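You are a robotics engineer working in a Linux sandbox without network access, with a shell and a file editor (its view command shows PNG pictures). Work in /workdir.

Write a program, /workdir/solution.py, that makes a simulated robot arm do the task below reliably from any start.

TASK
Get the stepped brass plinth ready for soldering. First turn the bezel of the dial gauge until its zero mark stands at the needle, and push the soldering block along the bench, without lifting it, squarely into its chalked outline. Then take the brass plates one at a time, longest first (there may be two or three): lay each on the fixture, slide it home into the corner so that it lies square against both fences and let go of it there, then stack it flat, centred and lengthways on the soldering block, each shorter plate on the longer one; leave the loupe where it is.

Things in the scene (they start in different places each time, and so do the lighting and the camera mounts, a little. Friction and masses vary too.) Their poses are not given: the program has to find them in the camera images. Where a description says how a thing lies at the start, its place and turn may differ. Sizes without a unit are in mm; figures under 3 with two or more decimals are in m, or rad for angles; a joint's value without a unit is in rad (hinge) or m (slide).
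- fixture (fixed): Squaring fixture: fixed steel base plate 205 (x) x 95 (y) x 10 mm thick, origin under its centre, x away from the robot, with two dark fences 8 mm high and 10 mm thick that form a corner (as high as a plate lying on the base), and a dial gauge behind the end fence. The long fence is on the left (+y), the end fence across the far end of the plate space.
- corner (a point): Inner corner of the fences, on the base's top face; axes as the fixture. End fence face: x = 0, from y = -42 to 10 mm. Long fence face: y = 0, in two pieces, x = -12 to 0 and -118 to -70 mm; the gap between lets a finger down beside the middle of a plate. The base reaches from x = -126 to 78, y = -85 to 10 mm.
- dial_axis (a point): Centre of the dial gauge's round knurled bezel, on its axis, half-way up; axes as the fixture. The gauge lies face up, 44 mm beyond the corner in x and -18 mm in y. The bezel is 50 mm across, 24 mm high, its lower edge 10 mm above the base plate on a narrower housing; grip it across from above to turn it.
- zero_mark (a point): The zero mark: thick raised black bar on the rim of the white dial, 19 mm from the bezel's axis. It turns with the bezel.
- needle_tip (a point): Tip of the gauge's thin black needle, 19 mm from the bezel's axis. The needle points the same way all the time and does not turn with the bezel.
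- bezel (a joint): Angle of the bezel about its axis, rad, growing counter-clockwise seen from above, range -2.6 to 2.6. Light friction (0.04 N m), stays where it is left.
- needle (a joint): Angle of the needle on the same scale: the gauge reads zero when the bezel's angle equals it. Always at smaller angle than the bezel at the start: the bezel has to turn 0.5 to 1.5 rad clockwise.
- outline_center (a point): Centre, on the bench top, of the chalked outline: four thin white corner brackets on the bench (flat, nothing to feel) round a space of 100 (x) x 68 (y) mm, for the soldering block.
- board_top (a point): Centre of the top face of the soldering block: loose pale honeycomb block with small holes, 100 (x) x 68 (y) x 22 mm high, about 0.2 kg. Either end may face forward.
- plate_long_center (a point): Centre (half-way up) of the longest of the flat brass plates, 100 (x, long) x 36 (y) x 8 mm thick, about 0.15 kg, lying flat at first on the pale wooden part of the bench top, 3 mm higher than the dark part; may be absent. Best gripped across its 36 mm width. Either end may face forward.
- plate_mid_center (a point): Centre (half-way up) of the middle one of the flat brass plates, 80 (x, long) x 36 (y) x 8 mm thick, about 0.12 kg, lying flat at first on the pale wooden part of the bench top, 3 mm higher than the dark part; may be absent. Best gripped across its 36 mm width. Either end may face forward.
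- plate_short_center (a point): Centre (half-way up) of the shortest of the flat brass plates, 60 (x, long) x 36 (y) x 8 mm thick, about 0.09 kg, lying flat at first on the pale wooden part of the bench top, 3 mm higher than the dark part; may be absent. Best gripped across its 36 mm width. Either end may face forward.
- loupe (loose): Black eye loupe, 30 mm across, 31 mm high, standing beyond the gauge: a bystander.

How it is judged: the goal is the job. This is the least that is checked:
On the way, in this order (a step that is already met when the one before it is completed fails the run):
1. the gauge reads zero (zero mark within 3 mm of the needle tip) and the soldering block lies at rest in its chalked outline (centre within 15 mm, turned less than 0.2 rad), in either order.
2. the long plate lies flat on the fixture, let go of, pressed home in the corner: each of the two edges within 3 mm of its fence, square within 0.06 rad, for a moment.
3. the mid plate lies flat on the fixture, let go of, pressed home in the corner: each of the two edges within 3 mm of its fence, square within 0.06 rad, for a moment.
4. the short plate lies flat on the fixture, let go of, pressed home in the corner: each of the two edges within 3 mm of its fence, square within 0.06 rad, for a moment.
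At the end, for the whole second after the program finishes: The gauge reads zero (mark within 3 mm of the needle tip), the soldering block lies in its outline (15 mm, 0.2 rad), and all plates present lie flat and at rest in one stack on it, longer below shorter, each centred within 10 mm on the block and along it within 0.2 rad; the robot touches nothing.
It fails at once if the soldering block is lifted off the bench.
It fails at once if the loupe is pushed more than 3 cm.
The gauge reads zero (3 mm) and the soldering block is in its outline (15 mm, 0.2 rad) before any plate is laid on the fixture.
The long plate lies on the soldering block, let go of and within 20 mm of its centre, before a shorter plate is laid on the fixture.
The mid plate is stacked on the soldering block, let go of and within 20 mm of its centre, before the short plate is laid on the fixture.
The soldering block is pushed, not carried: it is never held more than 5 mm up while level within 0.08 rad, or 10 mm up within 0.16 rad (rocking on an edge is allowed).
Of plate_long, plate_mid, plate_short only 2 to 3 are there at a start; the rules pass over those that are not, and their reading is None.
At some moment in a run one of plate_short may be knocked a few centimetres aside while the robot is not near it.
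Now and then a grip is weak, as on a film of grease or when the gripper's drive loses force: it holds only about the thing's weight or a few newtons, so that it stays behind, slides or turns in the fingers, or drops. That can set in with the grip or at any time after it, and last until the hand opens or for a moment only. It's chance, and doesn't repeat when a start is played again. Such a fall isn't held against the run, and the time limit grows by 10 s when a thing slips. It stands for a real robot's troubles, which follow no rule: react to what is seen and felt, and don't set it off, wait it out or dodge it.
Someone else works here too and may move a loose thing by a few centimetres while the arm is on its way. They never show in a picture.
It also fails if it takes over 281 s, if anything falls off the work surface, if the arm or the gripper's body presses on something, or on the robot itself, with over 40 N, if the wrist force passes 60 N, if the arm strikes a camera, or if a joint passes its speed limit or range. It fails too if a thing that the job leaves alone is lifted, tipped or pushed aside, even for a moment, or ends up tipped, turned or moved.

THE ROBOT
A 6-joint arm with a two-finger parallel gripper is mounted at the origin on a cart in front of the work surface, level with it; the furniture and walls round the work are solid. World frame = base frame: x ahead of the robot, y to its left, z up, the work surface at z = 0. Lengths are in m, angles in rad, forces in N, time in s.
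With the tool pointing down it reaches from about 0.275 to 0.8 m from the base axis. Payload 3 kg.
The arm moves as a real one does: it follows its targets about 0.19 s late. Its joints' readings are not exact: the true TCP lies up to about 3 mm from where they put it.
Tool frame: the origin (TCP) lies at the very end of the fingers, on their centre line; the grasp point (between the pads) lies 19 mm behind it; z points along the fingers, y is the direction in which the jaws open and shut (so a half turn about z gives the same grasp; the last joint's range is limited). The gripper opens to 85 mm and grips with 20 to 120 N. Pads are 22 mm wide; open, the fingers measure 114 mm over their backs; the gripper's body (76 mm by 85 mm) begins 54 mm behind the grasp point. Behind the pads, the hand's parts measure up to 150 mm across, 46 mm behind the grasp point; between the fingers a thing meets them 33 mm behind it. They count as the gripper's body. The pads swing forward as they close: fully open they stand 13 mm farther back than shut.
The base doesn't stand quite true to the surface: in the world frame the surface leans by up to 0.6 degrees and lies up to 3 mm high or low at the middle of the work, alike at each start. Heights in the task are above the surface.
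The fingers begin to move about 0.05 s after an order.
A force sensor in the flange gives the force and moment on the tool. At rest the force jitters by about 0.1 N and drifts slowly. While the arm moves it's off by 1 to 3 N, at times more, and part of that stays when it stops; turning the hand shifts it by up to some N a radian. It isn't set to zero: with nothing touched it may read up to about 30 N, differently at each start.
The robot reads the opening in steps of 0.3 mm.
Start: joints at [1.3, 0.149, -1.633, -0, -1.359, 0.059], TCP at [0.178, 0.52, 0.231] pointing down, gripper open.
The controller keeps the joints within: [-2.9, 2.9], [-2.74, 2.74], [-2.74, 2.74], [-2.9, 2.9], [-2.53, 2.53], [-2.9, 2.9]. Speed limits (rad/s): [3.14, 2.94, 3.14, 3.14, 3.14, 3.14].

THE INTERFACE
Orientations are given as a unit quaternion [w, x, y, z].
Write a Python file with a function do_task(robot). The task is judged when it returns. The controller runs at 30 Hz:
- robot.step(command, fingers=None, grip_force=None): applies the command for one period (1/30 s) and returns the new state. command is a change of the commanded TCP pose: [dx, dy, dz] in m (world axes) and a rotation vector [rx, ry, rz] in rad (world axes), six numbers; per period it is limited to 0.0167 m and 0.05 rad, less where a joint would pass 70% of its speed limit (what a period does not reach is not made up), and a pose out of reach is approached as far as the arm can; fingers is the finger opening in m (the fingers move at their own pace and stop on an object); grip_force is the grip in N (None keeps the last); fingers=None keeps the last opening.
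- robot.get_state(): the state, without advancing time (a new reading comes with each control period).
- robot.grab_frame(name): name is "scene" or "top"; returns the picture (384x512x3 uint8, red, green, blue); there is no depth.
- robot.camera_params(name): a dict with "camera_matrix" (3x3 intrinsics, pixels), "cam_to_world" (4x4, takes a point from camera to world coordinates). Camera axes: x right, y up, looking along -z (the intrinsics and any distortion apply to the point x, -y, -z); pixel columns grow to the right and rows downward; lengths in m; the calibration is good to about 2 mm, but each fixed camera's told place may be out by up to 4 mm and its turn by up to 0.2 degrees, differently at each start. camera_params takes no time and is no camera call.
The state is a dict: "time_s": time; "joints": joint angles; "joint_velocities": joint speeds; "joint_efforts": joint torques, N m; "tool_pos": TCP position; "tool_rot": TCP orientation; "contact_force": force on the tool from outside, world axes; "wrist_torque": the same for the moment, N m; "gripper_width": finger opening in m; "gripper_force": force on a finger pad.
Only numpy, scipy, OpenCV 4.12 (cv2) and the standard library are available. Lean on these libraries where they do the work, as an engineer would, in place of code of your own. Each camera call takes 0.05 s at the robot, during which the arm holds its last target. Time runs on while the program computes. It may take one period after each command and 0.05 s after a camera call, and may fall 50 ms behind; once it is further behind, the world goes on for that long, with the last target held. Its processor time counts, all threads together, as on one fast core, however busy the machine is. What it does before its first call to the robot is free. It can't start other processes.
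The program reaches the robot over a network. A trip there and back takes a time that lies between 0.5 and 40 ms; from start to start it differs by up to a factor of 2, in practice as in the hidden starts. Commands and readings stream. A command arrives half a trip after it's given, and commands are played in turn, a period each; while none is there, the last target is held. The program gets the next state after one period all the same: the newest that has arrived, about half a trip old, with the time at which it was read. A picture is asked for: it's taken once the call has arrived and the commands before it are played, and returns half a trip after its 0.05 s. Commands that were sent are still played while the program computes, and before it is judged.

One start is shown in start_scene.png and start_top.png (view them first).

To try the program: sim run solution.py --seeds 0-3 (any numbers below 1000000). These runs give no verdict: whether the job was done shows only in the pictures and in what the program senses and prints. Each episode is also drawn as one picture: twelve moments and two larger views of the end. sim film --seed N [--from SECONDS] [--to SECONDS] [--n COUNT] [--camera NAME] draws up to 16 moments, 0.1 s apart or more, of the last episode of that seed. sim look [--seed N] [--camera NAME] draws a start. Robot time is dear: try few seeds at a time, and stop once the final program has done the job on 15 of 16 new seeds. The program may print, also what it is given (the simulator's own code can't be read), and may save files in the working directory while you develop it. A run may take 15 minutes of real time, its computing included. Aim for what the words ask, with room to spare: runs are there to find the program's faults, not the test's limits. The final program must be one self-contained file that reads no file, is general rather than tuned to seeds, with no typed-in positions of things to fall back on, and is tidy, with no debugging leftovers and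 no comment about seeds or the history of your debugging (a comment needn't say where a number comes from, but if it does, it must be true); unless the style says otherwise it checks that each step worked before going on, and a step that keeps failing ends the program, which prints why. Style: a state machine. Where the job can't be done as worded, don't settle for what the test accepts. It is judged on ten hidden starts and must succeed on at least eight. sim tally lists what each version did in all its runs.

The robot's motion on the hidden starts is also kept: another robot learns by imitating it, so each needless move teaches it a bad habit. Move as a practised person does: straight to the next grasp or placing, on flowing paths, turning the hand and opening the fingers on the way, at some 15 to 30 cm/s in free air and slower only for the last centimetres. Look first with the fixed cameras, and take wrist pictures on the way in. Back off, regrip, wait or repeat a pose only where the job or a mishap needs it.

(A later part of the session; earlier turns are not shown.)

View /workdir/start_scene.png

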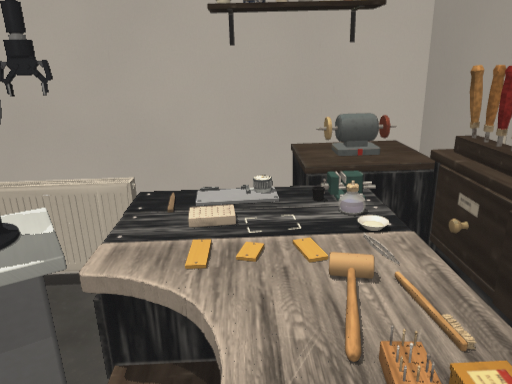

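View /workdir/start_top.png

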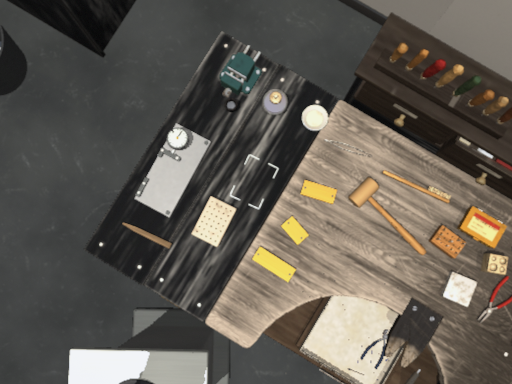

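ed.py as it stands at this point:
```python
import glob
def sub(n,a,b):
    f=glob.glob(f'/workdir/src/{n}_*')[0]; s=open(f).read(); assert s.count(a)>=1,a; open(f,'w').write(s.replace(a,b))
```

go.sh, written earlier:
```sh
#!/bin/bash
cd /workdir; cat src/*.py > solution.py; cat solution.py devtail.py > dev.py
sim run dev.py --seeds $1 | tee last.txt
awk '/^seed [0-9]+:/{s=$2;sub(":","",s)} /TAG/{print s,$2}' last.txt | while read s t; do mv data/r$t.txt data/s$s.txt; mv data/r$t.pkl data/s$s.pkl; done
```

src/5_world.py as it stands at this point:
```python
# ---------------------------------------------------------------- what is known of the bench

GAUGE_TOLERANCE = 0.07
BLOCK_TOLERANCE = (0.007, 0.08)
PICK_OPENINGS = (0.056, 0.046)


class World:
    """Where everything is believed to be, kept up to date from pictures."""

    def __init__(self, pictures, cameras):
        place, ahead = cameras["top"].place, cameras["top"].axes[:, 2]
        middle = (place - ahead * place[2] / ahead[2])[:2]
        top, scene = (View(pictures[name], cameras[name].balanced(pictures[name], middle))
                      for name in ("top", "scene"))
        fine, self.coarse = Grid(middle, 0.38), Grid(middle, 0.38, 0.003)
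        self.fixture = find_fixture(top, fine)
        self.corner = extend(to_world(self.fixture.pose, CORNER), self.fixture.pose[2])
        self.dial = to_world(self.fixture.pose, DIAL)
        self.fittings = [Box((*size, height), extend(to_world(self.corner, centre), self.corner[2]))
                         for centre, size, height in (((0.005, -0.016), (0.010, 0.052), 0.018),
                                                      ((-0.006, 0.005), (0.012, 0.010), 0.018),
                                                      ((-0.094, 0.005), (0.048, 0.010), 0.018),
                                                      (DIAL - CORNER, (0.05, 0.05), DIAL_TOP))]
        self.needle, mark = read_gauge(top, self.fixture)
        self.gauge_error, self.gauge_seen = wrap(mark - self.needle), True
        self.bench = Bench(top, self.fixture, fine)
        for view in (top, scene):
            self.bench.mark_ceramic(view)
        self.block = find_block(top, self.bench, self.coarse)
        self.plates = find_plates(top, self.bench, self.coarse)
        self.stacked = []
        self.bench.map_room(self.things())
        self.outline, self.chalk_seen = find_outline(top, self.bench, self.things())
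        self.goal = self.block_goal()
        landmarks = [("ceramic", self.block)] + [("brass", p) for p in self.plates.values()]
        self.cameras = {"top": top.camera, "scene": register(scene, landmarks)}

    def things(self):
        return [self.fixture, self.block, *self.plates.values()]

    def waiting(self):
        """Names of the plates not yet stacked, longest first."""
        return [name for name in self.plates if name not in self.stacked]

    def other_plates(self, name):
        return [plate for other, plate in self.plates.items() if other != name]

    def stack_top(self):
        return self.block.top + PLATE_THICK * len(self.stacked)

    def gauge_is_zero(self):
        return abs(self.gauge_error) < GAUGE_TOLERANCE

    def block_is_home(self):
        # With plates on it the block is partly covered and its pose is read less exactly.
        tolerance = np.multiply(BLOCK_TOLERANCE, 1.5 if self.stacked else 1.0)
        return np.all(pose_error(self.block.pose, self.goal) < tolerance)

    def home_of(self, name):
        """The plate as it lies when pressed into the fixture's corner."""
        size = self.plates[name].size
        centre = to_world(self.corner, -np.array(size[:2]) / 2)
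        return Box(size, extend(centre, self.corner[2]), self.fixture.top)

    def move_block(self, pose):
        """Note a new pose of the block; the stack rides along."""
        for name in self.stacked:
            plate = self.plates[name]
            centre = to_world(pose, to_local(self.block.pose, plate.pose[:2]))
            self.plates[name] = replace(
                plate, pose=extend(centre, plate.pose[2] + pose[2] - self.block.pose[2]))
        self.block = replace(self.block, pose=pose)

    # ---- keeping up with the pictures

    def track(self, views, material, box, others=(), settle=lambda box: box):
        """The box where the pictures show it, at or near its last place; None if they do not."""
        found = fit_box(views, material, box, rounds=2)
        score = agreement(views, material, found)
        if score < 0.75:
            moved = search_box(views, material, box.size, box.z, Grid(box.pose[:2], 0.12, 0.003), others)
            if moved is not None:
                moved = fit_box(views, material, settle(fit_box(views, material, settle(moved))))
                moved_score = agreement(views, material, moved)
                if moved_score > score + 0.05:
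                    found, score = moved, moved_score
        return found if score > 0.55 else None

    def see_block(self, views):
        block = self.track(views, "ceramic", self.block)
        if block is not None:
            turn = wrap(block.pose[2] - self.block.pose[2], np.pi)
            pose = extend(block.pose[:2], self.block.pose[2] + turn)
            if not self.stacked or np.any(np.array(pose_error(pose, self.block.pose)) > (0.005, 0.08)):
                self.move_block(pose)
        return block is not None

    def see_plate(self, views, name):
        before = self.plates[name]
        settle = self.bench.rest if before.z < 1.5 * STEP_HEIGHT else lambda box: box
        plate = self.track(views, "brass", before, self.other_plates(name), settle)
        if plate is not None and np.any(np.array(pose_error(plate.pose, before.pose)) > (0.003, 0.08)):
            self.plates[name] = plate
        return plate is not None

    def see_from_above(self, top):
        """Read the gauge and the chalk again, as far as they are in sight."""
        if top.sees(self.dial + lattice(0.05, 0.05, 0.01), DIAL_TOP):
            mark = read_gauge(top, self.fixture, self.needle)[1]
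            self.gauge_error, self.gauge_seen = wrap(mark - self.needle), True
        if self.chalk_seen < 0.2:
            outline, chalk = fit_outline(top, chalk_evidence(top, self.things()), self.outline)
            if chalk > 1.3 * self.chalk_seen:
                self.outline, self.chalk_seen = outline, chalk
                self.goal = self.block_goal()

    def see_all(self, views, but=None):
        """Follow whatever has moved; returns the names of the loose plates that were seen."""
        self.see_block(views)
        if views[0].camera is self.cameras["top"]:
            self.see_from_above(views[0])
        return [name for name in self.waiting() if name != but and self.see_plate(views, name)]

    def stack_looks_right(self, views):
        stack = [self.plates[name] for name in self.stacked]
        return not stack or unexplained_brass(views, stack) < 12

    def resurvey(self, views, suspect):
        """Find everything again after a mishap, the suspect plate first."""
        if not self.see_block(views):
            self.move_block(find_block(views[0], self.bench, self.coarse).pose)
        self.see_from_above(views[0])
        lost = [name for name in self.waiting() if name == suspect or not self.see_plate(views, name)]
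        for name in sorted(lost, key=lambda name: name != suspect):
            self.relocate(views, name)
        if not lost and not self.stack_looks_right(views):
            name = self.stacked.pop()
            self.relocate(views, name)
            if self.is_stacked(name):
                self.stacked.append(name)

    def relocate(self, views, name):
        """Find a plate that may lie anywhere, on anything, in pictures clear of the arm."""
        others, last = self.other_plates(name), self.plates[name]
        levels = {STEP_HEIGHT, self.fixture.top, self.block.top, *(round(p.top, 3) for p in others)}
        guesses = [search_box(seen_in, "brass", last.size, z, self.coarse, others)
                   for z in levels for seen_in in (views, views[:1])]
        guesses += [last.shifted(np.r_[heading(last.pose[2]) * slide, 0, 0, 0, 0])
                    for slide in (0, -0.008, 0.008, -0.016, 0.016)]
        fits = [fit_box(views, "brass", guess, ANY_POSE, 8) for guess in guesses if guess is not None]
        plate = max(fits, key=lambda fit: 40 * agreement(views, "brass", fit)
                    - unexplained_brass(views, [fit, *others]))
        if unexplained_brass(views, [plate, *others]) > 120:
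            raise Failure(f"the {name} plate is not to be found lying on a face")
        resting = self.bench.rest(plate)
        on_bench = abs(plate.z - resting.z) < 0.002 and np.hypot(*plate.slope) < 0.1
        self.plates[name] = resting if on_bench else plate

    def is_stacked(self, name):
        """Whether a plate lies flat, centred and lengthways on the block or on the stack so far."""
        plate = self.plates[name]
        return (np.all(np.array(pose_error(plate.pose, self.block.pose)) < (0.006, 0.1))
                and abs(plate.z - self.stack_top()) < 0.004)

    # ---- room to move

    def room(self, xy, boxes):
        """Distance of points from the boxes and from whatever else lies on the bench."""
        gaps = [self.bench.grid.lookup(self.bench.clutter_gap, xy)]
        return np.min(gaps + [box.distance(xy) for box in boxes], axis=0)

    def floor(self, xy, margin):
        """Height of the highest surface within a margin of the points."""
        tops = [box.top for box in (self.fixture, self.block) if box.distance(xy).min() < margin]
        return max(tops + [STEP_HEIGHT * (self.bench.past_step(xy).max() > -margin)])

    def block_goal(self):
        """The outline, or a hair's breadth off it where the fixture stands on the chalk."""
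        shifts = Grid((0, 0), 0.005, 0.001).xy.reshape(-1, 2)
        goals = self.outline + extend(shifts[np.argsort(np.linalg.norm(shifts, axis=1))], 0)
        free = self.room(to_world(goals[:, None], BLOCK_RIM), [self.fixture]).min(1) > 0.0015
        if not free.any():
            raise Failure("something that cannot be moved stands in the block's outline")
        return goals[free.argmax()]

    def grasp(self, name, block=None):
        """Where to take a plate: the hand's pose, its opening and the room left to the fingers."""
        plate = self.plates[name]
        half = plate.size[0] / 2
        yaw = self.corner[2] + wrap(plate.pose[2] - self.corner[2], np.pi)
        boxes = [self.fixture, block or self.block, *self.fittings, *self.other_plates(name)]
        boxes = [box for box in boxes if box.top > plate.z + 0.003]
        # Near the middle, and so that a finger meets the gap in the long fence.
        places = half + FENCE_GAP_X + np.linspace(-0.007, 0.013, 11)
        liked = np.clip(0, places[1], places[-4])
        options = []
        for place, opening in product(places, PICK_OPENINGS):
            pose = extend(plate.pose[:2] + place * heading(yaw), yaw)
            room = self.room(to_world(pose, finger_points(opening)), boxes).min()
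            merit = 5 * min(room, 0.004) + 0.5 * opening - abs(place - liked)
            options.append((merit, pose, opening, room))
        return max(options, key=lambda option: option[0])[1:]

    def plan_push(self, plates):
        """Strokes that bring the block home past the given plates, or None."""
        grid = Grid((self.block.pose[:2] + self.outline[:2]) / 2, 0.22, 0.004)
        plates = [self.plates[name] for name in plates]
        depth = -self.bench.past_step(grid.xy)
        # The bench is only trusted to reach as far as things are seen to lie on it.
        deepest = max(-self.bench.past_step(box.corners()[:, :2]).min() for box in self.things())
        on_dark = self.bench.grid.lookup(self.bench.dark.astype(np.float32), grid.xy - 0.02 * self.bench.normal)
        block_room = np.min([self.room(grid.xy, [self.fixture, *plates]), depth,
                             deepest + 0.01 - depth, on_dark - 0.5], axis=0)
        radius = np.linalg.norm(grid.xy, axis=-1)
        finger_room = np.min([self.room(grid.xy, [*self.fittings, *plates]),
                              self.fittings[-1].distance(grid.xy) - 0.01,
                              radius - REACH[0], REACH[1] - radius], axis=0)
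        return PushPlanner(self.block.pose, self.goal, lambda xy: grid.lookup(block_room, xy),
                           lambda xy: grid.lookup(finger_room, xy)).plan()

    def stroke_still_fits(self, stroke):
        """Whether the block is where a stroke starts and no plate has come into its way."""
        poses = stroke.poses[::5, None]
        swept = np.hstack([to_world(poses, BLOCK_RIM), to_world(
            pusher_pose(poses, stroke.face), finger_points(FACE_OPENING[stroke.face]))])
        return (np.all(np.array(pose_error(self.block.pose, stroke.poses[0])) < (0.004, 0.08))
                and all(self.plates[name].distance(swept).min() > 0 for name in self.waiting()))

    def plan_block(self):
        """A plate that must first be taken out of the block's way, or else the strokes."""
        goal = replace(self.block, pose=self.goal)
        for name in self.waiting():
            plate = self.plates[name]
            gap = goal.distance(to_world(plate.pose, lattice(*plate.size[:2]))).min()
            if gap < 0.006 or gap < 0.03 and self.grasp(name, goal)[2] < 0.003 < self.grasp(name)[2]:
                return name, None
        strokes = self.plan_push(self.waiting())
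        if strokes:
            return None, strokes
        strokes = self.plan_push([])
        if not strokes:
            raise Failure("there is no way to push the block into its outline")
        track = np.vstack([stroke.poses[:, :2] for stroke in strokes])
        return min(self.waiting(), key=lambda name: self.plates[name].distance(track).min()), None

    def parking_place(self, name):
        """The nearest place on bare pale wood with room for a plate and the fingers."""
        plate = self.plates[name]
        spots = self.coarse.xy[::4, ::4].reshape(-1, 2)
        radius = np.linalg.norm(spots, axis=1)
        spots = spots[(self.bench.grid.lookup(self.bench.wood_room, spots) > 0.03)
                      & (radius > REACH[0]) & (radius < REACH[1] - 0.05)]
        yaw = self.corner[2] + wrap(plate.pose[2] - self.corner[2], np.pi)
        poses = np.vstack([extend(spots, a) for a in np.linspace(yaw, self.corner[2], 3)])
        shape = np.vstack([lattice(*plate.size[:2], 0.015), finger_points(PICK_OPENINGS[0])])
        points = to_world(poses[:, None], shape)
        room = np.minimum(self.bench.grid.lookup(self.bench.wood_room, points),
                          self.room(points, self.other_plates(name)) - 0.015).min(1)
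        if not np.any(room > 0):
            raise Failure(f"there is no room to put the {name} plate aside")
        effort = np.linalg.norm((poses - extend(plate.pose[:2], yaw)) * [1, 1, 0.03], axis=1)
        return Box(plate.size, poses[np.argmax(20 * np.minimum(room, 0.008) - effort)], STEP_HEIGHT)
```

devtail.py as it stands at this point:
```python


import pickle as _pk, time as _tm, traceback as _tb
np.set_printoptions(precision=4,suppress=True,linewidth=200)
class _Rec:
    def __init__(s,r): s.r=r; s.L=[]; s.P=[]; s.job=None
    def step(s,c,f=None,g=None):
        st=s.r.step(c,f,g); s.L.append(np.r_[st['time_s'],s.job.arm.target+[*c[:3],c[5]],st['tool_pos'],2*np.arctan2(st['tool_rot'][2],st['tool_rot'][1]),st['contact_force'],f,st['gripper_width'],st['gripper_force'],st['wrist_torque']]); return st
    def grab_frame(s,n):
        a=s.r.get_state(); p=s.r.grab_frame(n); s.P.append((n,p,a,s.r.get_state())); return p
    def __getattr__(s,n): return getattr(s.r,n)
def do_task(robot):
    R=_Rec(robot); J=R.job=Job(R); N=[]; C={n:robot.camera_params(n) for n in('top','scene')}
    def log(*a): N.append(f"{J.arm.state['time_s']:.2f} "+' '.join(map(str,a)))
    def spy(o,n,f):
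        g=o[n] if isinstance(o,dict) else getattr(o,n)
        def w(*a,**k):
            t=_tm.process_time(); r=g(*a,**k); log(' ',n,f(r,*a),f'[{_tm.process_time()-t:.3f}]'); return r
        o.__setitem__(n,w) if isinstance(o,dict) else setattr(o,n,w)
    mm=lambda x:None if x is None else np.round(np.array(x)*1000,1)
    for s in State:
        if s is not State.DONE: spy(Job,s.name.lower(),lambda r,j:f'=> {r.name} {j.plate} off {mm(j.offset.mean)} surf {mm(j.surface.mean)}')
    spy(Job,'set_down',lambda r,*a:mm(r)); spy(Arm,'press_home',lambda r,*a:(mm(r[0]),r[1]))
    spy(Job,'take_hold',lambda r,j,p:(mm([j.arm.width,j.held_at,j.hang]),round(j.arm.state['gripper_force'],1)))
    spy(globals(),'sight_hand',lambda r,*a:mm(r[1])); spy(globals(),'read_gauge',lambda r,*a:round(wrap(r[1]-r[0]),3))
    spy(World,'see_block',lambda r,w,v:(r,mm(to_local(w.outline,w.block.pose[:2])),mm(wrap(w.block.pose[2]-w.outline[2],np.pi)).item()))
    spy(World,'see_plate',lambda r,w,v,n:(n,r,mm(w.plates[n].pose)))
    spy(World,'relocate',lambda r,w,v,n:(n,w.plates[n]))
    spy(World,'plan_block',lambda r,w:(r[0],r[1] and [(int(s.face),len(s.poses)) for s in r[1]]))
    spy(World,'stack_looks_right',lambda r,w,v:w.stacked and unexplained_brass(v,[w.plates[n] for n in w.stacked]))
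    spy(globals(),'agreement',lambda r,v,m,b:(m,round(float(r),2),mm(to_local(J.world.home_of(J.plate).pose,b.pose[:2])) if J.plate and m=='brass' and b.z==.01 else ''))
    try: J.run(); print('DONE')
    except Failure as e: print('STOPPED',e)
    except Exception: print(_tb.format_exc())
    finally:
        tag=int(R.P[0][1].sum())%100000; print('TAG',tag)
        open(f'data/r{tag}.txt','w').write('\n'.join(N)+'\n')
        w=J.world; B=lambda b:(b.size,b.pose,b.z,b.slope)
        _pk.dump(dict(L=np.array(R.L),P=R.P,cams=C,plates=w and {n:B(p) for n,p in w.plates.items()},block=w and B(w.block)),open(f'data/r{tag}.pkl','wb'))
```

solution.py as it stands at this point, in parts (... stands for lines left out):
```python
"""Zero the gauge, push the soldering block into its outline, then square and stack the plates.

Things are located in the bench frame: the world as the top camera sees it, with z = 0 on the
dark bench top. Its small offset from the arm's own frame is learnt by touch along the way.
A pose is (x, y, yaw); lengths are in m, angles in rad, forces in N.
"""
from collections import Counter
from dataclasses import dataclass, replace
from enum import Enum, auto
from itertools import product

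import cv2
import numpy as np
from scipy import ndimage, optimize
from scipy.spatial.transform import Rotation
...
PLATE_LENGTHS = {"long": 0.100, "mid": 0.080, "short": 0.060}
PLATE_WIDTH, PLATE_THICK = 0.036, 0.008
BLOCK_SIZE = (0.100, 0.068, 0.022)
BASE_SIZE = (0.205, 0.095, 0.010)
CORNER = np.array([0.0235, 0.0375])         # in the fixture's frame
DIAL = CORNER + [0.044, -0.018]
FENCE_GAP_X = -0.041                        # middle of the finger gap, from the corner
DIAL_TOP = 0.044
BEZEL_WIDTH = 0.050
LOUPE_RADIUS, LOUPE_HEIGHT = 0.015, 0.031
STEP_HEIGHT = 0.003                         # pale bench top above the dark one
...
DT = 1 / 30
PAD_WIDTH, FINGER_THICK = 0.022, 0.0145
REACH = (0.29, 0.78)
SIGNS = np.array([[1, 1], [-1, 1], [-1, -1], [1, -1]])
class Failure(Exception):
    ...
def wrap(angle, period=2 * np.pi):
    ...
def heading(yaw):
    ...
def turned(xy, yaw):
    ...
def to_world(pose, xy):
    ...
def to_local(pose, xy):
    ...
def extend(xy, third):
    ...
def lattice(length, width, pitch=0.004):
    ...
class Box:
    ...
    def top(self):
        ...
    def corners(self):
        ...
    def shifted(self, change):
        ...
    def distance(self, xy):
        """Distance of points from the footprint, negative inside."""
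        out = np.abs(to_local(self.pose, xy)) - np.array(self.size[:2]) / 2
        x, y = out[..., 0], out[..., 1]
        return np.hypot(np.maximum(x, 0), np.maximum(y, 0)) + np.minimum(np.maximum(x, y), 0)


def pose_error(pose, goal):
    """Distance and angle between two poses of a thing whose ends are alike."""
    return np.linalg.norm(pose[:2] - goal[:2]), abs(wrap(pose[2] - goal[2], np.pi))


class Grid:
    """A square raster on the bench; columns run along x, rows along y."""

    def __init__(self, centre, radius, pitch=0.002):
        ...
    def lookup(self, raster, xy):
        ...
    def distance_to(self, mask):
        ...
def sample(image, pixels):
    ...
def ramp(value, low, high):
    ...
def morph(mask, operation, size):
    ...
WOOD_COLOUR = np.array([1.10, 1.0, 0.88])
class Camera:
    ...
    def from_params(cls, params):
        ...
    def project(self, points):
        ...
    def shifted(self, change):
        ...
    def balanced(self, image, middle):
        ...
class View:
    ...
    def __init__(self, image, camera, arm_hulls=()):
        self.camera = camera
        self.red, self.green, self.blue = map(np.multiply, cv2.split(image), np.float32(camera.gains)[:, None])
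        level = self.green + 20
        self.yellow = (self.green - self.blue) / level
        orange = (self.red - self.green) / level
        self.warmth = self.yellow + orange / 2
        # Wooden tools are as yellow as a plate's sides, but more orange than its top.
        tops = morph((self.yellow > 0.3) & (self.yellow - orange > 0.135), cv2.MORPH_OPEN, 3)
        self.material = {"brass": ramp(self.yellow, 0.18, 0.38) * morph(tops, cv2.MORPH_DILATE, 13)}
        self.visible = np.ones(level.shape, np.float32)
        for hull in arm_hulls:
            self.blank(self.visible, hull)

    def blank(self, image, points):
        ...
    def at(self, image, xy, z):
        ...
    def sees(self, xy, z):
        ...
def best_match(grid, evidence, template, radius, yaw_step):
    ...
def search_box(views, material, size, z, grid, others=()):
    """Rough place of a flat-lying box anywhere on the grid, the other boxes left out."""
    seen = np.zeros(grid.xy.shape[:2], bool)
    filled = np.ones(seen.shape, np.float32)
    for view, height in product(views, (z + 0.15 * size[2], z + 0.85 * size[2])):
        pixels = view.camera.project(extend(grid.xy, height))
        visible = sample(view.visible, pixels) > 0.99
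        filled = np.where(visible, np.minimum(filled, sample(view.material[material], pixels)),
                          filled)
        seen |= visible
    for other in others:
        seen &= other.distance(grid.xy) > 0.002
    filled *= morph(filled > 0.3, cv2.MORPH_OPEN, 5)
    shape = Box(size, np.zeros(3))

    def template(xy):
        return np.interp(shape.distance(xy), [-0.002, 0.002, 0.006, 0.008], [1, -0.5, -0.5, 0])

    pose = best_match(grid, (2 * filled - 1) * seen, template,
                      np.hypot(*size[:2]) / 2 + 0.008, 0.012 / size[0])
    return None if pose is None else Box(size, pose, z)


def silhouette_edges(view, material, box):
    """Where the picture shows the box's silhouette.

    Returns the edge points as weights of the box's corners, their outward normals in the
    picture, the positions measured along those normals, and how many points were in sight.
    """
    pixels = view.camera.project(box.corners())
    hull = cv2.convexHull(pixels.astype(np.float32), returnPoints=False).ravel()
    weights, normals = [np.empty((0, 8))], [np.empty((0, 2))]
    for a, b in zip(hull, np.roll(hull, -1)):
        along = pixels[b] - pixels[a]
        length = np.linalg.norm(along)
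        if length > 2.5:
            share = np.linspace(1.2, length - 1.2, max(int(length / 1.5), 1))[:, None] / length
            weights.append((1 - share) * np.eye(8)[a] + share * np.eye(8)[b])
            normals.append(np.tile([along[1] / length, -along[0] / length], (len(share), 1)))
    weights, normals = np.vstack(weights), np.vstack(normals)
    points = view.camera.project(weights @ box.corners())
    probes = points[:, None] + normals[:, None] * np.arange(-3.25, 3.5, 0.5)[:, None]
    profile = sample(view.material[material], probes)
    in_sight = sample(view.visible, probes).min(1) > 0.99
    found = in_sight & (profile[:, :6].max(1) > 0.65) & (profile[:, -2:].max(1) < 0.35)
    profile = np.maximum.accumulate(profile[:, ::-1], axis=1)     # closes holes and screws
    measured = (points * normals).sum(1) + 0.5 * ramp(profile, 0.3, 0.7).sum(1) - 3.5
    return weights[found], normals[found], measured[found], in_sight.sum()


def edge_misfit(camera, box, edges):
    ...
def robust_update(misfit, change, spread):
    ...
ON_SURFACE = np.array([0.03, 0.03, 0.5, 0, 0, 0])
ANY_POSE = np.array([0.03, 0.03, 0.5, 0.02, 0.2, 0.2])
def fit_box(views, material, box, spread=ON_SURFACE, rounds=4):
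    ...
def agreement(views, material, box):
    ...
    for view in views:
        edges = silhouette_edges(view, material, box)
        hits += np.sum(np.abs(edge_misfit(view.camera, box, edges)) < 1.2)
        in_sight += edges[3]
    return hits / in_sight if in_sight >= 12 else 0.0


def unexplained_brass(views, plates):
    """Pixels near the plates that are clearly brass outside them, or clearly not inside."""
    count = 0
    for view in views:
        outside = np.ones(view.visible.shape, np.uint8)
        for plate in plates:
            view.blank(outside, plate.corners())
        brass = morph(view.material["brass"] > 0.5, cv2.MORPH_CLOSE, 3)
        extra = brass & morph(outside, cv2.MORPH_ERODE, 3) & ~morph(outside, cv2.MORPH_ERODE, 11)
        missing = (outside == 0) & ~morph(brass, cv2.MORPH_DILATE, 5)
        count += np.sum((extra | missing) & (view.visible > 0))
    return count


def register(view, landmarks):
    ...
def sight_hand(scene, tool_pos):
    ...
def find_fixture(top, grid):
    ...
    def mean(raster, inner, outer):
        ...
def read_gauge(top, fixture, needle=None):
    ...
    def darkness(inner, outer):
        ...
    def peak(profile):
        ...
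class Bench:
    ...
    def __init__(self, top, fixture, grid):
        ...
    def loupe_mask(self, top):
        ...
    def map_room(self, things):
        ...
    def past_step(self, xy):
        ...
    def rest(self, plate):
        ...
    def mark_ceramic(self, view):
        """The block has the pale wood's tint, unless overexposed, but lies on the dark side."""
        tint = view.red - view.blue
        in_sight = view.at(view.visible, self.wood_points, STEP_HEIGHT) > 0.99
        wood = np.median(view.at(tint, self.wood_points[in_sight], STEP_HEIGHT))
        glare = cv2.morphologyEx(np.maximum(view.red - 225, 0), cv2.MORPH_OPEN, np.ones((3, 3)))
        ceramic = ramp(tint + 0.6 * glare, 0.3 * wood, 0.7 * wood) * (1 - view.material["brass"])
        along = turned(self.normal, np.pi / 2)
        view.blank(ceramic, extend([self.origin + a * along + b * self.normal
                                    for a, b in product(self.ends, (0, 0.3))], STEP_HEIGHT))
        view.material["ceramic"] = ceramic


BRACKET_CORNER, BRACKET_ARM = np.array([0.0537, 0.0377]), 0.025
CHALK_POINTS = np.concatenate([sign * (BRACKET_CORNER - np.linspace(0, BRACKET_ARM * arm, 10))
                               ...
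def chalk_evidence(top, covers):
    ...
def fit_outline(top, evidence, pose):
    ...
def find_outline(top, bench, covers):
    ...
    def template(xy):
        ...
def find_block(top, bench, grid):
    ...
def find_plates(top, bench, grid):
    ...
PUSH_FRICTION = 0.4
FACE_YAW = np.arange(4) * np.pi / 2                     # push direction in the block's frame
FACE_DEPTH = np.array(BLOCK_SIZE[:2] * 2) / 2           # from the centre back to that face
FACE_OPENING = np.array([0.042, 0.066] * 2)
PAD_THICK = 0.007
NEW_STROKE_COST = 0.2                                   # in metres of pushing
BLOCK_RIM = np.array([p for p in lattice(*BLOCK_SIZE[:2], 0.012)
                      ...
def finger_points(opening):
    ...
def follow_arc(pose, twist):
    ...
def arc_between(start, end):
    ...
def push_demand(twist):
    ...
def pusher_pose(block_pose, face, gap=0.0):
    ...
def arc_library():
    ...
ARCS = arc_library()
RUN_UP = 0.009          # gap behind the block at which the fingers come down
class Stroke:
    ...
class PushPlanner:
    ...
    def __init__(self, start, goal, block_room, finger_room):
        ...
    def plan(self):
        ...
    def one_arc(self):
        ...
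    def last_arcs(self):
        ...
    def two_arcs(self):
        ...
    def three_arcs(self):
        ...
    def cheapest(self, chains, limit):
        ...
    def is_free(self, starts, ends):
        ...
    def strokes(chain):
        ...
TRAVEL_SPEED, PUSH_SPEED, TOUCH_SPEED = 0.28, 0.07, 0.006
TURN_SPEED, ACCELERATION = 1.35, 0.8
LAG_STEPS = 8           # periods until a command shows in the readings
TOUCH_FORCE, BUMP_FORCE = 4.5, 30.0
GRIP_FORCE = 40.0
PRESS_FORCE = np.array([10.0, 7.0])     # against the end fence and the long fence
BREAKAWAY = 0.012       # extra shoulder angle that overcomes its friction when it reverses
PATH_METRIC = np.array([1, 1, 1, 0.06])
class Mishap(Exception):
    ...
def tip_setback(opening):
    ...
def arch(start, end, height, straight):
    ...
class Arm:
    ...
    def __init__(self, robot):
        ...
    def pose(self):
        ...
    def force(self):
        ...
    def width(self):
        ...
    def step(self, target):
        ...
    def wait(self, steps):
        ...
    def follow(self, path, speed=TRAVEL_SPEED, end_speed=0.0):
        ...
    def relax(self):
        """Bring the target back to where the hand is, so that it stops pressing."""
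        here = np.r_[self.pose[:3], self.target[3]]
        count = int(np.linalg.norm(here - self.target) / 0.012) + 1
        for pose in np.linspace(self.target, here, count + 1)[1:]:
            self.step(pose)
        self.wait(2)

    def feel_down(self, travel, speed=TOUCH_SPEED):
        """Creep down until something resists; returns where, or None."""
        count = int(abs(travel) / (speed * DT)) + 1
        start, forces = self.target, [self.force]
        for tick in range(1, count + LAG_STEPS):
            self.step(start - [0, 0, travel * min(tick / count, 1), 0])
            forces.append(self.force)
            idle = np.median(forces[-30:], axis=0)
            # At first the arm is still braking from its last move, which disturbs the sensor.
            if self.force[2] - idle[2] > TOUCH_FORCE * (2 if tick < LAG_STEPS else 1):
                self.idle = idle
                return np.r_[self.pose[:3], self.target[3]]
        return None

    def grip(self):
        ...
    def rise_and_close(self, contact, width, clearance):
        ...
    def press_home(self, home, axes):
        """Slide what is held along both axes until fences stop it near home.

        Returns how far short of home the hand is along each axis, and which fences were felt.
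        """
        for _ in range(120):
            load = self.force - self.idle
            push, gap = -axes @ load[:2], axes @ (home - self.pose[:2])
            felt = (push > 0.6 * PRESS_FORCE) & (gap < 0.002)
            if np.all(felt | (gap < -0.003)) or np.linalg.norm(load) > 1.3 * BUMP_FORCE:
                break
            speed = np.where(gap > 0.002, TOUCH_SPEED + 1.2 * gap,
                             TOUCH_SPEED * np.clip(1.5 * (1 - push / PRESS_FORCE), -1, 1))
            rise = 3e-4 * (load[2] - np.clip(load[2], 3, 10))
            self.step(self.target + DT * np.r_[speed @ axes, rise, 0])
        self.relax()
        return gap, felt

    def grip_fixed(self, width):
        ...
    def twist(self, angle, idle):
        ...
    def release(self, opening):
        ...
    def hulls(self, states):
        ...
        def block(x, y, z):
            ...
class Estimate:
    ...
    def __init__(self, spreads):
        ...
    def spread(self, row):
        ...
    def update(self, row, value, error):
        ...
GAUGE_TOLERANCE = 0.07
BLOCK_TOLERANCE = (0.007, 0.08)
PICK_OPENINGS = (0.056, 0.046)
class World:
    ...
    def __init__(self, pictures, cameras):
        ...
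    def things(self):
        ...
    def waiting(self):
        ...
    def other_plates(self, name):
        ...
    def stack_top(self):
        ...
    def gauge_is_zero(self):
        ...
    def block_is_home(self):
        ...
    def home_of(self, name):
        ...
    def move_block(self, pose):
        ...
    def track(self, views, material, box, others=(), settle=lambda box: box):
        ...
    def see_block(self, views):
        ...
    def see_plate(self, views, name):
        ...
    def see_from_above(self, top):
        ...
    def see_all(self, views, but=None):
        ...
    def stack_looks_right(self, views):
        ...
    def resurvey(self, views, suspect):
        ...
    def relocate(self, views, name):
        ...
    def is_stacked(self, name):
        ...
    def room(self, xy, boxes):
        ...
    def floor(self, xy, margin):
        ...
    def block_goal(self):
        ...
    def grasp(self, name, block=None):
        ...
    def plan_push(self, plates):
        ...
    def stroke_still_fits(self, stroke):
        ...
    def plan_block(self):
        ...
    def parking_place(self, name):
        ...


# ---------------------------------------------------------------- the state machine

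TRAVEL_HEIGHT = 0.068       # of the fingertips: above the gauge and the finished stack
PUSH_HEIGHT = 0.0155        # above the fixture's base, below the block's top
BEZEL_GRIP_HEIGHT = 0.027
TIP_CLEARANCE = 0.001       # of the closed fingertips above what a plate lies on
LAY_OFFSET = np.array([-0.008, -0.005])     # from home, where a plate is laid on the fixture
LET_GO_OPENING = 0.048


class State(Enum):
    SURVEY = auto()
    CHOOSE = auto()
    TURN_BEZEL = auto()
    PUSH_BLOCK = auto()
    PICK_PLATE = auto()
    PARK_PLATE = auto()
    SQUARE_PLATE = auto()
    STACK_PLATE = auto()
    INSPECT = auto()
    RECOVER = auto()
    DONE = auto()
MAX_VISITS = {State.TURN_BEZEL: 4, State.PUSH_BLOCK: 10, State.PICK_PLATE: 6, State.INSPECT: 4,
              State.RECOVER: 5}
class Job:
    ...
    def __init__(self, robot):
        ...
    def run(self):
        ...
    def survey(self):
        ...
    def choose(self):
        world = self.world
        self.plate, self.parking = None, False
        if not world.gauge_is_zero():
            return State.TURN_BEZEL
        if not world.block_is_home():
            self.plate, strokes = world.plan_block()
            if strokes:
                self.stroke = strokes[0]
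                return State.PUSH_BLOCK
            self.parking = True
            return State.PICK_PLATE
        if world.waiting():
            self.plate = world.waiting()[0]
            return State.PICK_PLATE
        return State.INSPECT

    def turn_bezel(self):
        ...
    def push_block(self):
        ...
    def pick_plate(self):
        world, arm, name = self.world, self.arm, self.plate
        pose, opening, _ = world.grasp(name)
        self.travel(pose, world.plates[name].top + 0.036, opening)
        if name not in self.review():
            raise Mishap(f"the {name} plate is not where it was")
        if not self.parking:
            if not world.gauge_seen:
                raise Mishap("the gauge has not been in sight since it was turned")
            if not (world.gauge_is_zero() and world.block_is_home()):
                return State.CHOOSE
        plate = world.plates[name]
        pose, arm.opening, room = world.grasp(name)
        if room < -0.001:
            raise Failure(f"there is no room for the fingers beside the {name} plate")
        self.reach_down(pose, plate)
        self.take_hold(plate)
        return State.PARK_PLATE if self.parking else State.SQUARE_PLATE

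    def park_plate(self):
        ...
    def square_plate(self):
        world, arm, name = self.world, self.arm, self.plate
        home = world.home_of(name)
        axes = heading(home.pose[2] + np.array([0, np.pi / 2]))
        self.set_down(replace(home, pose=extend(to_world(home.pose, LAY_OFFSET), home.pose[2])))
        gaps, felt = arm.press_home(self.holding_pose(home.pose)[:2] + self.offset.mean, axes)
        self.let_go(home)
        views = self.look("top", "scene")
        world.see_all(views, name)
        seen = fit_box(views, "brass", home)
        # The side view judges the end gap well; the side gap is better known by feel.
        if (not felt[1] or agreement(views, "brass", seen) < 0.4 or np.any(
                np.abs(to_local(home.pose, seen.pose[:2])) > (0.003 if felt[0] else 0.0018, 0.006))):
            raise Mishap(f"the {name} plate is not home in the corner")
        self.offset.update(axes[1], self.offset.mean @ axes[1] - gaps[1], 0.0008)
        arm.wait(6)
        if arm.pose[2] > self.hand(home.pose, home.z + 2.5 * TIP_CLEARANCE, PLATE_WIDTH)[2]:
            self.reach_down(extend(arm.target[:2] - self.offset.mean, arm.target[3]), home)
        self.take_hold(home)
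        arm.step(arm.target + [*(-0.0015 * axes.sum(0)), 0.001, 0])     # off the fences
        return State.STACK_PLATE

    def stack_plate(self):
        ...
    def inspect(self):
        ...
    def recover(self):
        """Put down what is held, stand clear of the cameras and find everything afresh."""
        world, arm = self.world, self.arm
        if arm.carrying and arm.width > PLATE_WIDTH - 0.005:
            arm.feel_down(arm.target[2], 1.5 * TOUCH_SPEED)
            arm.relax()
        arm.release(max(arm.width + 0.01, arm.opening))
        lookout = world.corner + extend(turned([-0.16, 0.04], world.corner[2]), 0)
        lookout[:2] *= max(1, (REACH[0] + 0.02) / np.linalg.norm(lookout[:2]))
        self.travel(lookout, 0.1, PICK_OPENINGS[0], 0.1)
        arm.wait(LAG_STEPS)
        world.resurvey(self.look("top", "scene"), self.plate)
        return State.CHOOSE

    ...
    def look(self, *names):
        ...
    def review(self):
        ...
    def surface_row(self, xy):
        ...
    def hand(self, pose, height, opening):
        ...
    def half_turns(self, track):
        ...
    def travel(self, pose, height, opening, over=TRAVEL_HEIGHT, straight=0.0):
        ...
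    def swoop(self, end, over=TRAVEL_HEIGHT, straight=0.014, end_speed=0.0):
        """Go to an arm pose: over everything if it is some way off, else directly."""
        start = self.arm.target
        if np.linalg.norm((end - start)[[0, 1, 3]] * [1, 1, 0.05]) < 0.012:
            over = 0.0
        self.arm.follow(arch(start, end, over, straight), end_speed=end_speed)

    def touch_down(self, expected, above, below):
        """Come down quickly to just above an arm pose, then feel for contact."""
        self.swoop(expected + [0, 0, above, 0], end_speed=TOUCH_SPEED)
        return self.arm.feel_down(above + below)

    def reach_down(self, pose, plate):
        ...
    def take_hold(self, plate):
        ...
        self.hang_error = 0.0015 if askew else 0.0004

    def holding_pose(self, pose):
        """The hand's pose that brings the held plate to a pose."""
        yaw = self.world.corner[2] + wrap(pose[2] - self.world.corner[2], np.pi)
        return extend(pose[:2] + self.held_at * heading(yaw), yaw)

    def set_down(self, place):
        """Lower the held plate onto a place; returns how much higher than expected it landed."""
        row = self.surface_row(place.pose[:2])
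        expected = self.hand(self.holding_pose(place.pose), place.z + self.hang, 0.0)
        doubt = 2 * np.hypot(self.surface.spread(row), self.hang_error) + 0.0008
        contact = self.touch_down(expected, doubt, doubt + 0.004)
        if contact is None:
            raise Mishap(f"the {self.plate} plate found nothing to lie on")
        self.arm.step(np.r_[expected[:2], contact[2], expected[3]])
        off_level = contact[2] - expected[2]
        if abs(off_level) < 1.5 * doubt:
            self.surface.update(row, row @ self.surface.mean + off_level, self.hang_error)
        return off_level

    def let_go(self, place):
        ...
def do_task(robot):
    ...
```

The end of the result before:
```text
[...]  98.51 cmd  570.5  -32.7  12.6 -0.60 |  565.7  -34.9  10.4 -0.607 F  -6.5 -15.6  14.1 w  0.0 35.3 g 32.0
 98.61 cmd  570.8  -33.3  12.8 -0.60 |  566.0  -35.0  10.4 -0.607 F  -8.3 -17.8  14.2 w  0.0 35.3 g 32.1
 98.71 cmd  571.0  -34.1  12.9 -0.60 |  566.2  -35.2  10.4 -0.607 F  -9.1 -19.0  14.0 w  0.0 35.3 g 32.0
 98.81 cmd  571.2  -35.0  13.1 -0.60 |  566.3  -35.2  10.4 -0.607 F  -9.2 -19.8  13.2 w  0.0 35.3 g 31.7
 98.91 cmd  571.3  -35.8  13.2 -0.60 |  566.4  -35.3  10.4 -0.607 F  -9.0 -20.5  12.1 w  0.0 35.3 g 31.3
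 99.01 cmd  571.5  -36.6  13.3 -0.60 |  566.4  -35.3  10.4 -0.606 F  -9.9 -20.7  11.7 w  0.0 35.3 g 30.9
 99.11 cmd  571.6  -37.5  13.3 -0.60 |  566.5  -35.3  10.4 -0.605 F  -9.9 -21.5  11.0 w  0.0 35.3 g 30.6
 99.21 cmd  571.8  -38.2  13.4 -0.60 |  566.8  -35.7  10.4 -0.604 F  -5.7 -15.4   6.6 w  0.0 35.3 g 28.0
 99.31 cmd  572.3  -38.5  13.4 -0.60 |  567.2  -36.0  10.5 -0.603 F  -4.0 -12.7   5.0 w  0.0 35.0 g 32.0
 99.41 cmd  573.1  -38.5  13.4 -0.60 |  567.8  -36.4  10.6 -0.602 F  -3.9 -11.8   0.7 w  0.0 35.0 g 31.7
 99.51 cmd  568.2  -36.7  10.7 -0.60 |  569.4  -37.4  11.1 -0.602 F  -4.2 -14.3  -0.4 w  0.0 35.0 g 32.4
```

```bash
cd /workdir; python3 - <<'E'
from ed import sub
sub(4,'''    def feel_down(self, travel, speed=TOUCH_SPEED):
        """Creep down until something resists; returns where, or None."""
''','''    def feel_down(self, travel, glide=(0, 0), speed=TOUCH_SPEED):
        """Creep down, and sideways by the glide, until something resists; returns where, or None."""
''')
sub(4,'start - [0, 0, travel * min(tick / count, 1), 0]','start + np.r_[glide, -travel, 0] * min(tick / count, 1)')
sub(4,'''            rise = 3e-4 * (load[2] - np.clip(load[2], 3, 10))
''','''            speed *= 1 - 0.8 * ramp(load[2], 12, 25)        # sliding under load would jam
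            rise = 4e-4 * max(load[2] - 5, 0)
''')
sub(6,'TIP_CLEARANCE = 0.001       # of the closed fingertips above what a plate lies on','TIP_CLEARANCE = 0.0018      # above what a plate lies on; gripping uses up half of it')
sub(6,'LAY_OFFSET = np.array([-0.008, -0.005])     # from home, where a plate is laid on the fixture','''LAY_OFFSET = np.array([-0.010, -0.008])     # from home, where a plate comes down on the fixture''')
sub(6,'''        self.set_down(replace(home, pose=extend(to_world(home.pose, LAY_OFFSET), home.pose[2])))
''','''        self.set_down(home.shifted(np.r_[LAY_OFFSET @ axes, 0, 0, 0, 0]), -0.9 * LAY_OFFSET @ axes)
''')
sub(6,'def set_down(self, place):','def set_down(self, place, glide=(0, 0)):')
sub(6,'doubt, doubt + 0.004)','doubt, doubt + 0.003, glide)')
sub(6,'above, below):','above, below, glide=(0, 0)):')
sub(6,'feel_down(above + below)','feel_down(above + below, glide)')
sub(6,'arm.target[2], 1.5 * TOUCH_SPEED','arm.target[2], speed=1.5 * TOUCH_SPEED')
sub(6,'np.r_[expected[:2], contact[2], expected[3]]','np.r_[self.arm.target[:2], contact[2:]]')
sub(6,'2.5 * TIP_CLEARANCE','2 * TIP_CLEARANCE')
sub(5,'np.linspace(-0.007, 0.013, 11)','np.linspace(-0.005, 0.013, 10)')
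sub(5,'places[1], places[-4]','places[1], places[-3]')
# what hides what
sub(2,'''            self.blank(self.visible, hull)
''','''            self.blank(self.visible, hull)
        self.uncovered = defaultdict(lambda: self.visible)      # by material
''')
sub(1,'import Counter','import Counter, defaultdict')
sub(2,'visible = sample(view.visible, pixels) > 0.99','visible = sample(view.uncovered[material], pixels) > 0.99')
sub(2,'in_sight = sample(view.visible, probes)','in_sight = sample(view.uncovered[material], probes)')
sub(2,'''        view.material["ceramic"] = ceramic
''','''        view.material["ceramic"] = ceramic
        view.uncovered["ceramic"] = view.visible * (view.material["brass"] < 0.3)
''')
sub(2,'''def unexplained_brass(views, plates):
    """Pixels near the plates that are clearly brass outside them, or clearly not inside."""
    count = 0
    for view in views:
        outside = np.ones(view.visible.shape, np.uint8)
        for plate in plates:
            view.blank(outside, plate.corners())
''','''def unexplained_brass(views, plates, others):
    """Pixels near the plates that are clearly brass outside them, or clearly not inside."""
    count = 0
    for view in views:
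        outside, unclaimed = np.ones((2, *view.visible.shape), np.uint8)
        for plate in plates:
            view.blank(outside, plate.corners())
        for plate in [*plates, *others]:
            view.blank(unclaimed, plate.corners())
''')
sub(2,'brass & morph(outside, cv2.MORPH_ERODE, 3)','brass & morph(unclaimed, cv2.MORPH_ERODE, 3)')
sub(1,'''def pose_error(pose, goal):
    """Distance and angle between two poses of a thing whose ends are alike."""
    return np.linalg.norm(pose[:2] - goal[:2]), abs(wrap(pose[2] - goal[2], np.pi))
''','''def is_near(pose, goal, distance, angle):
    """Whether two poses of a thing whose ends are alike agree within a distance and an angle."""
    return (np.linalg.norm(pose[:2] - goal[:2]) < distance
            and abs(wrap(pose[2] - goal[2], np.pi)) < angle)
''')
sub(5,'np.all(pose_error(self.block.pose, self.goal) < tolerance)','is_near(self.block.pose, self.goal, *tolerance)')
sub(5,'if not self.stacked or np.any(np.array(pose_error(pose, self.block.pose)) > (0.005, 0.08)):','if len(views) > 1 or not is_near(pose, self.block.pose, *SIDE_VIEW_ERROR):')
sub(5,'np.any(np.array(pose_error(plate.pose, before.pose)) > (0.003, 0.08))','not is_near(plate.pose, before.pose, *SIDE_VIEW_ERROR)')
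sub(5,'np.all(np.array(pose_error(plate.pose, self.block.pose)) < (0.006, 0.1))','is_near(plate.pose, self.block.pose, 0.006, 0.1)')
sub(5,'np.all(np.array(pose_error(self.block.pose, stroke.poses[0])) < (0.004, 0.08))','is_near(self.block.pose, stroke.poses[0], 0.004, 0.08)')
sub(5,'PICK_OPENINGS =','SIDE_VIEW_ERROR = (0.005, 0.09)     # a smaller change is not taken for a move\nPICK_OPENINGS =')
sub(5,'        self.stacked = []\n','        self.squared, self.stacked = set(), []\n')
s=open('src/5_world.py').read()
a=s.index('    def stack_looks_right'); b=s.index('    def is_stacked')
s=s[:a]+'''    def stack_looks_right(self, views):
        stack, loose = ([self.plates[n] for n in names] for names in (self.stacked, self.waiting()))
        return not stack or unexplained_brass(views, stack, loose) < 10

    def resurvey(self, views, suspect):
        """Find everything again after a mishap, the suspect plate first."""
        if not self.see_block(views):
            self.move_block(find_block(views[0], self.bench, self.coarse).pose)
        self.see_from_above(views[0])
        if suspect:
            self.relocate(views, suspect)
        for name in self.waiting():
            if name != suspect and not self.see_plate(views, name):
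                self.relocate(views, name)
        for name in self.stacked[::-1]:
            if not self.stack_looks_right(views):
                self.relocate(views, name)
        self.stacked = []
        for name in self.plates:
            if name not in self.squared or not self.is_stacked(name):
                break
            self.stacked.append(name)

    def relocate(self, views, name):
        """Find a plate that may lie anywhere, on anything, in pictures clear of the arm."""
        others, last = self.other_plates(name), self.plates[name]
        levels = [STEP_HEIGHT, self.fixture.top,
                  *(self.block.top + PLATE_THICK * np.arange(len(self.stacked) + 1))]
        guesses = [search_box(views[:1], "brass", last.size, z, self.coarse, others) for z in levels]
        guesses += [last.shifted(np.r_[heading(last.pose[2]) * slide, 0, 0, 0, 0])
                    for slide in (0, -0.008, 0.008, -0.016, 0.016)]
        fits = [fit_box(views, "brass", guess, spread, 8) for spread in (ON_SURFACE, ANY_POSE)
                for guess in guesses if guess is not None]
        plate = max(fits, key=lambda fit: 40 * agreement(views, "brass", fit)
                    - unexplained_brass(views, [fit, *others], []) - 30 * np.hypot(*fit.slope))
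        if unexplained_brass(views, [plate], others) > 120:
            raise Failure(f"the {name} plate is not to be found lying on a face")
        if np.hypot(*plate.slope) < 0.1:
            flat = [self.bench.rest(plate)] + [Box(plate.size, plate.pose, z) for z in levels[1:]]
            plate = next((box for box in flat if abs(box.z - plate.z) < 0.002), plate)
        self.plates[name] = plate

'''+s[b:]
open('src/5_world.py','w').write(s)
sub(5,'''    def stroke_still_fits(''','''    def plate_in_the_way(self):
        """A shorter plate that has come to lie on the block, or on or against the next plate."""
        first, *later = self.waiting()
        pose, opening, _ = self.grasp(first)
        fingers = to_world(pose, finger_points(opening))
        for name in later:
            plate = self.plates[name]
            points = to_world(plate.pose, lattice(*plate.size[:2]))
            if (min(box.distance(points).min() for box in (self.block, self.plates[first])) < -0.004
                    or plate.distance(fingers).min() < 0.001):
                return name
        return None

    def stroke_still_fits(''')
sub(6,'''            self.plate = world.waiting()[0]
''','''            hindrance = world.plate_in_the_way()
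            self.plate, self.parking = hindrance or world.waiting()[0], bool(hindrance)
''')
sub(6,'''        return State.PARK_PLATE if self.parking else State.SQUARE_PLATE
''','''        if self.parking:
            return State.PARK_PLATE
        return State.STACK_PLATE if name in world.squared else State.SQUARE_PLATE
''')
sub(6,'''        arm.wait(6)
''','''        arm.wait(6)
        world.squared.add(name)
''')
s=open('devtail.py').read().replace("for n in w.stacked])","for n in w.stacked],[w.plates[n] for n in w.waiting()])").replace("    try: J.run()","    MAX_VISITS[State.RECOVER]=2\n    try: J.run()"); open('devtail.py','w').write(s)
E
cat > sm.sh <<'E'
#!/bin/bash
for s in "$@"; do echo "== $s"; grep -v "''" /workdir/data/s$s.txt | grep -Ev "see_plate.*True|choose|right \[\]|survey" | sed 's/array//g; s/np.float64//g; s/ \[0\.[0-9]*\]$//; s/  */ /g'; done
E
chmod +x sm.sh; ./go.sh 7; ./sm.sh 7
```

```text
seed 7: ran (56.97 s, 1.52 s of it while the program computed)
  peaks (forces smoothed over 0.04 s; joint_speed as a share of its limit): {'wrist_N': 40.03, 'joint_speed': 0.52}; upsets: ['plate_short knocked at 13.7 s']
  printed:
    SQUARE_PLATE: the short plate is not home in the corner
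    SQUARE_PLATE: the short plate is not home in the corner
    SQUARE_PLATE: the short plate is not home in the corner
    STOPPED RECOVER keeps failing
    TAG 82253
seed 7 drawn, picture: /workdir/pics/film_25_7.png
1 run
== 7
0.00 read_gauge 1.2
4.18 sight_hand -0.5
7.48 turn_bezel => CHOOSE None off [-0.2 0.5] surf [0. 0. 0.]
7.48 plan_block (None, [(0, 130)])
9.18 see_block (True, ([-127.8, -7.2]), -21.3)
9.18 read_gauge -0.009
12.03 see_block (True, ([-1. , -0.8]), 28.0)
12.03 push_block => CHOOSE None off [-0.2 0.5] surf [0. 0. 0.]
13.58 see_block (True, ([-1. , -0.8]), 28.0)
15.45 take_hold (([34.7, 5.4, 0.7]), 39.7)
15.45 pick_plate => SQUARE_PLATE long off [-0.2 0.5] surf [ 2.4 -4.4 -1.4]
19.02 set_down -0.8
20.08 press_home (([0.3, 0. ]), ([ True, True]))
20.41 see_block (True, ([-1.5, 0.4]), 11.3)
20.41 agreement ('brass', 1.0, ([0.4, 3.6]))
20.88 take_hold (([34.4, 5. , 1.7]), 39.6)
20.91 square_plate => STACK_PLATE long off [-0.2 0.5] surf [ 2. -5.4 -3.5]
22.32 see_block (True, ([-1.5, 0.4]), 11.3)
23.52 set_down 0.2
23.76 stack_looks_right 0
23.76 stack_plate => CHOOSE long off [-0.2 0.5] surf [ 2.2 -4.5 -4.1]
25.23 see_block (True, ([-1.5, 0.4]), 11.3)
25.23 stack_looks_right 0
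27.10 take_hold (([34.7, 0.2, 0.6]), 39.9)
27.10 pick_plate => SQUARE_PLATE mid off [-0.2 0.5] surf [ 2.2 -4.4 -4.4]
29.87 set_down -0.1
31.03 press_home (([ 0.5, -0. ]), ([ True, True]))
31.36 see_block (True, ([-1.6, 0.3]), 7.8)
31.36 agreement ('brass', 0.95, ([0.1, 4. ]))
31.82 take_hold (([34.4, -0.3, 2.1]), 39.2)
31.86 square_plate => STACK_PLATE mid off [-0.2 0.5] surf [ 2.2 -4.4 -4.6]
33.24 see_block (True, ([-1.6, 0.3]), 7.8)
34.38 set_down -0.0
34.62 stack_looks_right 0
34.62 stack_plate => CHOOSE mid off [-0.2 0.5] surf [ 2.2 -4.5 -4.5]
36.27 see_block (True, ([-1.6, 0.3]), 7.8)
36.27 stack_looks_right 0
38.21 take_hold (([34.7, -2.2, 0.7]), 39.9)
38.21 pick_plate => SQUARE_PLATE short off [-0.2 0.5] surf [ 2.2 -4.2 -4.8]
41.08 set_down -0.2
41.21 press_home (([10.7, 7.8]), ([False, False]))
41.52 see_block (True, ([-1.6, 0.5]), 6.7)
43.17 see_block (True, ([-1.6, 0.5]), 7.0)
43.17 read_gauge -0.008
43.17 agreement ('brass', 1.0, ([-9.6, -7.2]))
43.17 agreement ('brass', 1.0, ([-9.6, -7.2]))
43.17 agreement ('brass', 1.0, ([-9.6, -7.2]))
43.17 agreement ('brass', 1.0, ([-9.6, -7.2]))
43.17 agreement ('brass', 1.0, ([-9.6, -7.2]))
43.17 agreement ('brass', 0.4, ([16.1, -7. ]))
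43.17 relocate ('short', Box(size=(0.06, 0.036, 0.008), pose=([ 0.562 , -0.0413, -0.597 ]), z=0.01, slope=(0.0, 0.0)))
43.17 stack_looks_right 0
43.17 stack_looks_right 0
43.17 recover => CHOOSE short off [-0.2 0.5] surf [ 2.2 -4.2 -5. ]
44.53 see_block (True, ([-1.6, 0.5]), 7.0)
44.53 agreement ('brass', 0.91, ([-9.3, -7. ]))
44.53 stack_looks_right 0
46.37 take_hold (([34.7, -2.8, 0.7]), 39.8)
46.37 pick_plate => SQUARE_PLATE short off [-0.2 0.5] surf [ 2.2 -4.2 -4.8]
47.27 set_down -0.0
48.37 press_home (([-0.7, 0.6]), ([ True, True]))
48.69 see_block (True, ([-1.6, 0.5]), 6.2)
48.69 agreement ('brass', 0.0, ([-0.7, 3.2]))
50.35 see_block (True, ([-1.6, 0.5]), 6.4)
50.35 read_gauge -0.009
50.35 agreement ('brass', 1.0, ([0.8, 0.4]))
50.35 agreement ('brass', 1.0, ([0.8, 0.4]))
50.35 agreement ('brass', 1.0, ([0.8, 0.4]))
50.35 agreement ('brass', 1.0, ([0.8, 0.4]))
50.35 agreement ('brass', 0.51, ([-16. , 0.4]))
50.35 agreement ('brass', 0.53, ([16. , 0.5]))
50.35 relocate ('short', Box(size=(0.06, 0.036, 0.008), pose=([ 0.5748, -0.0409, -0.6006]), z=0.01, slope=(0.0, 0.0)))
50.35 stack_looks_right 0
50.35 stack_looks_right 0
50.35 recover => CHOOSE short off [-0.2 0.5] surf [ 2.2 -4.2 -4.8]
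51.77 see_block (True, ([-1.6, 0.5]), 6.4)
51.77 agreement ('brass', 0.77, ([0.4, 1.1]))
51.77 stack_looks_right 0
53.58 take_hold (([34.7, -3.1, 0.8]), 39.8)
53.58 pick_plate => SQUARE_PLATE short off [-0.2 0.5] surf [ 2.3 -4.1 -4.7]
55.17 set_down -0.1
55.34 press_home (([10.5, 8.1]), ([False, False]))
55.66 see_block (True, ([-1.6, 0.5]), 6.2)
```

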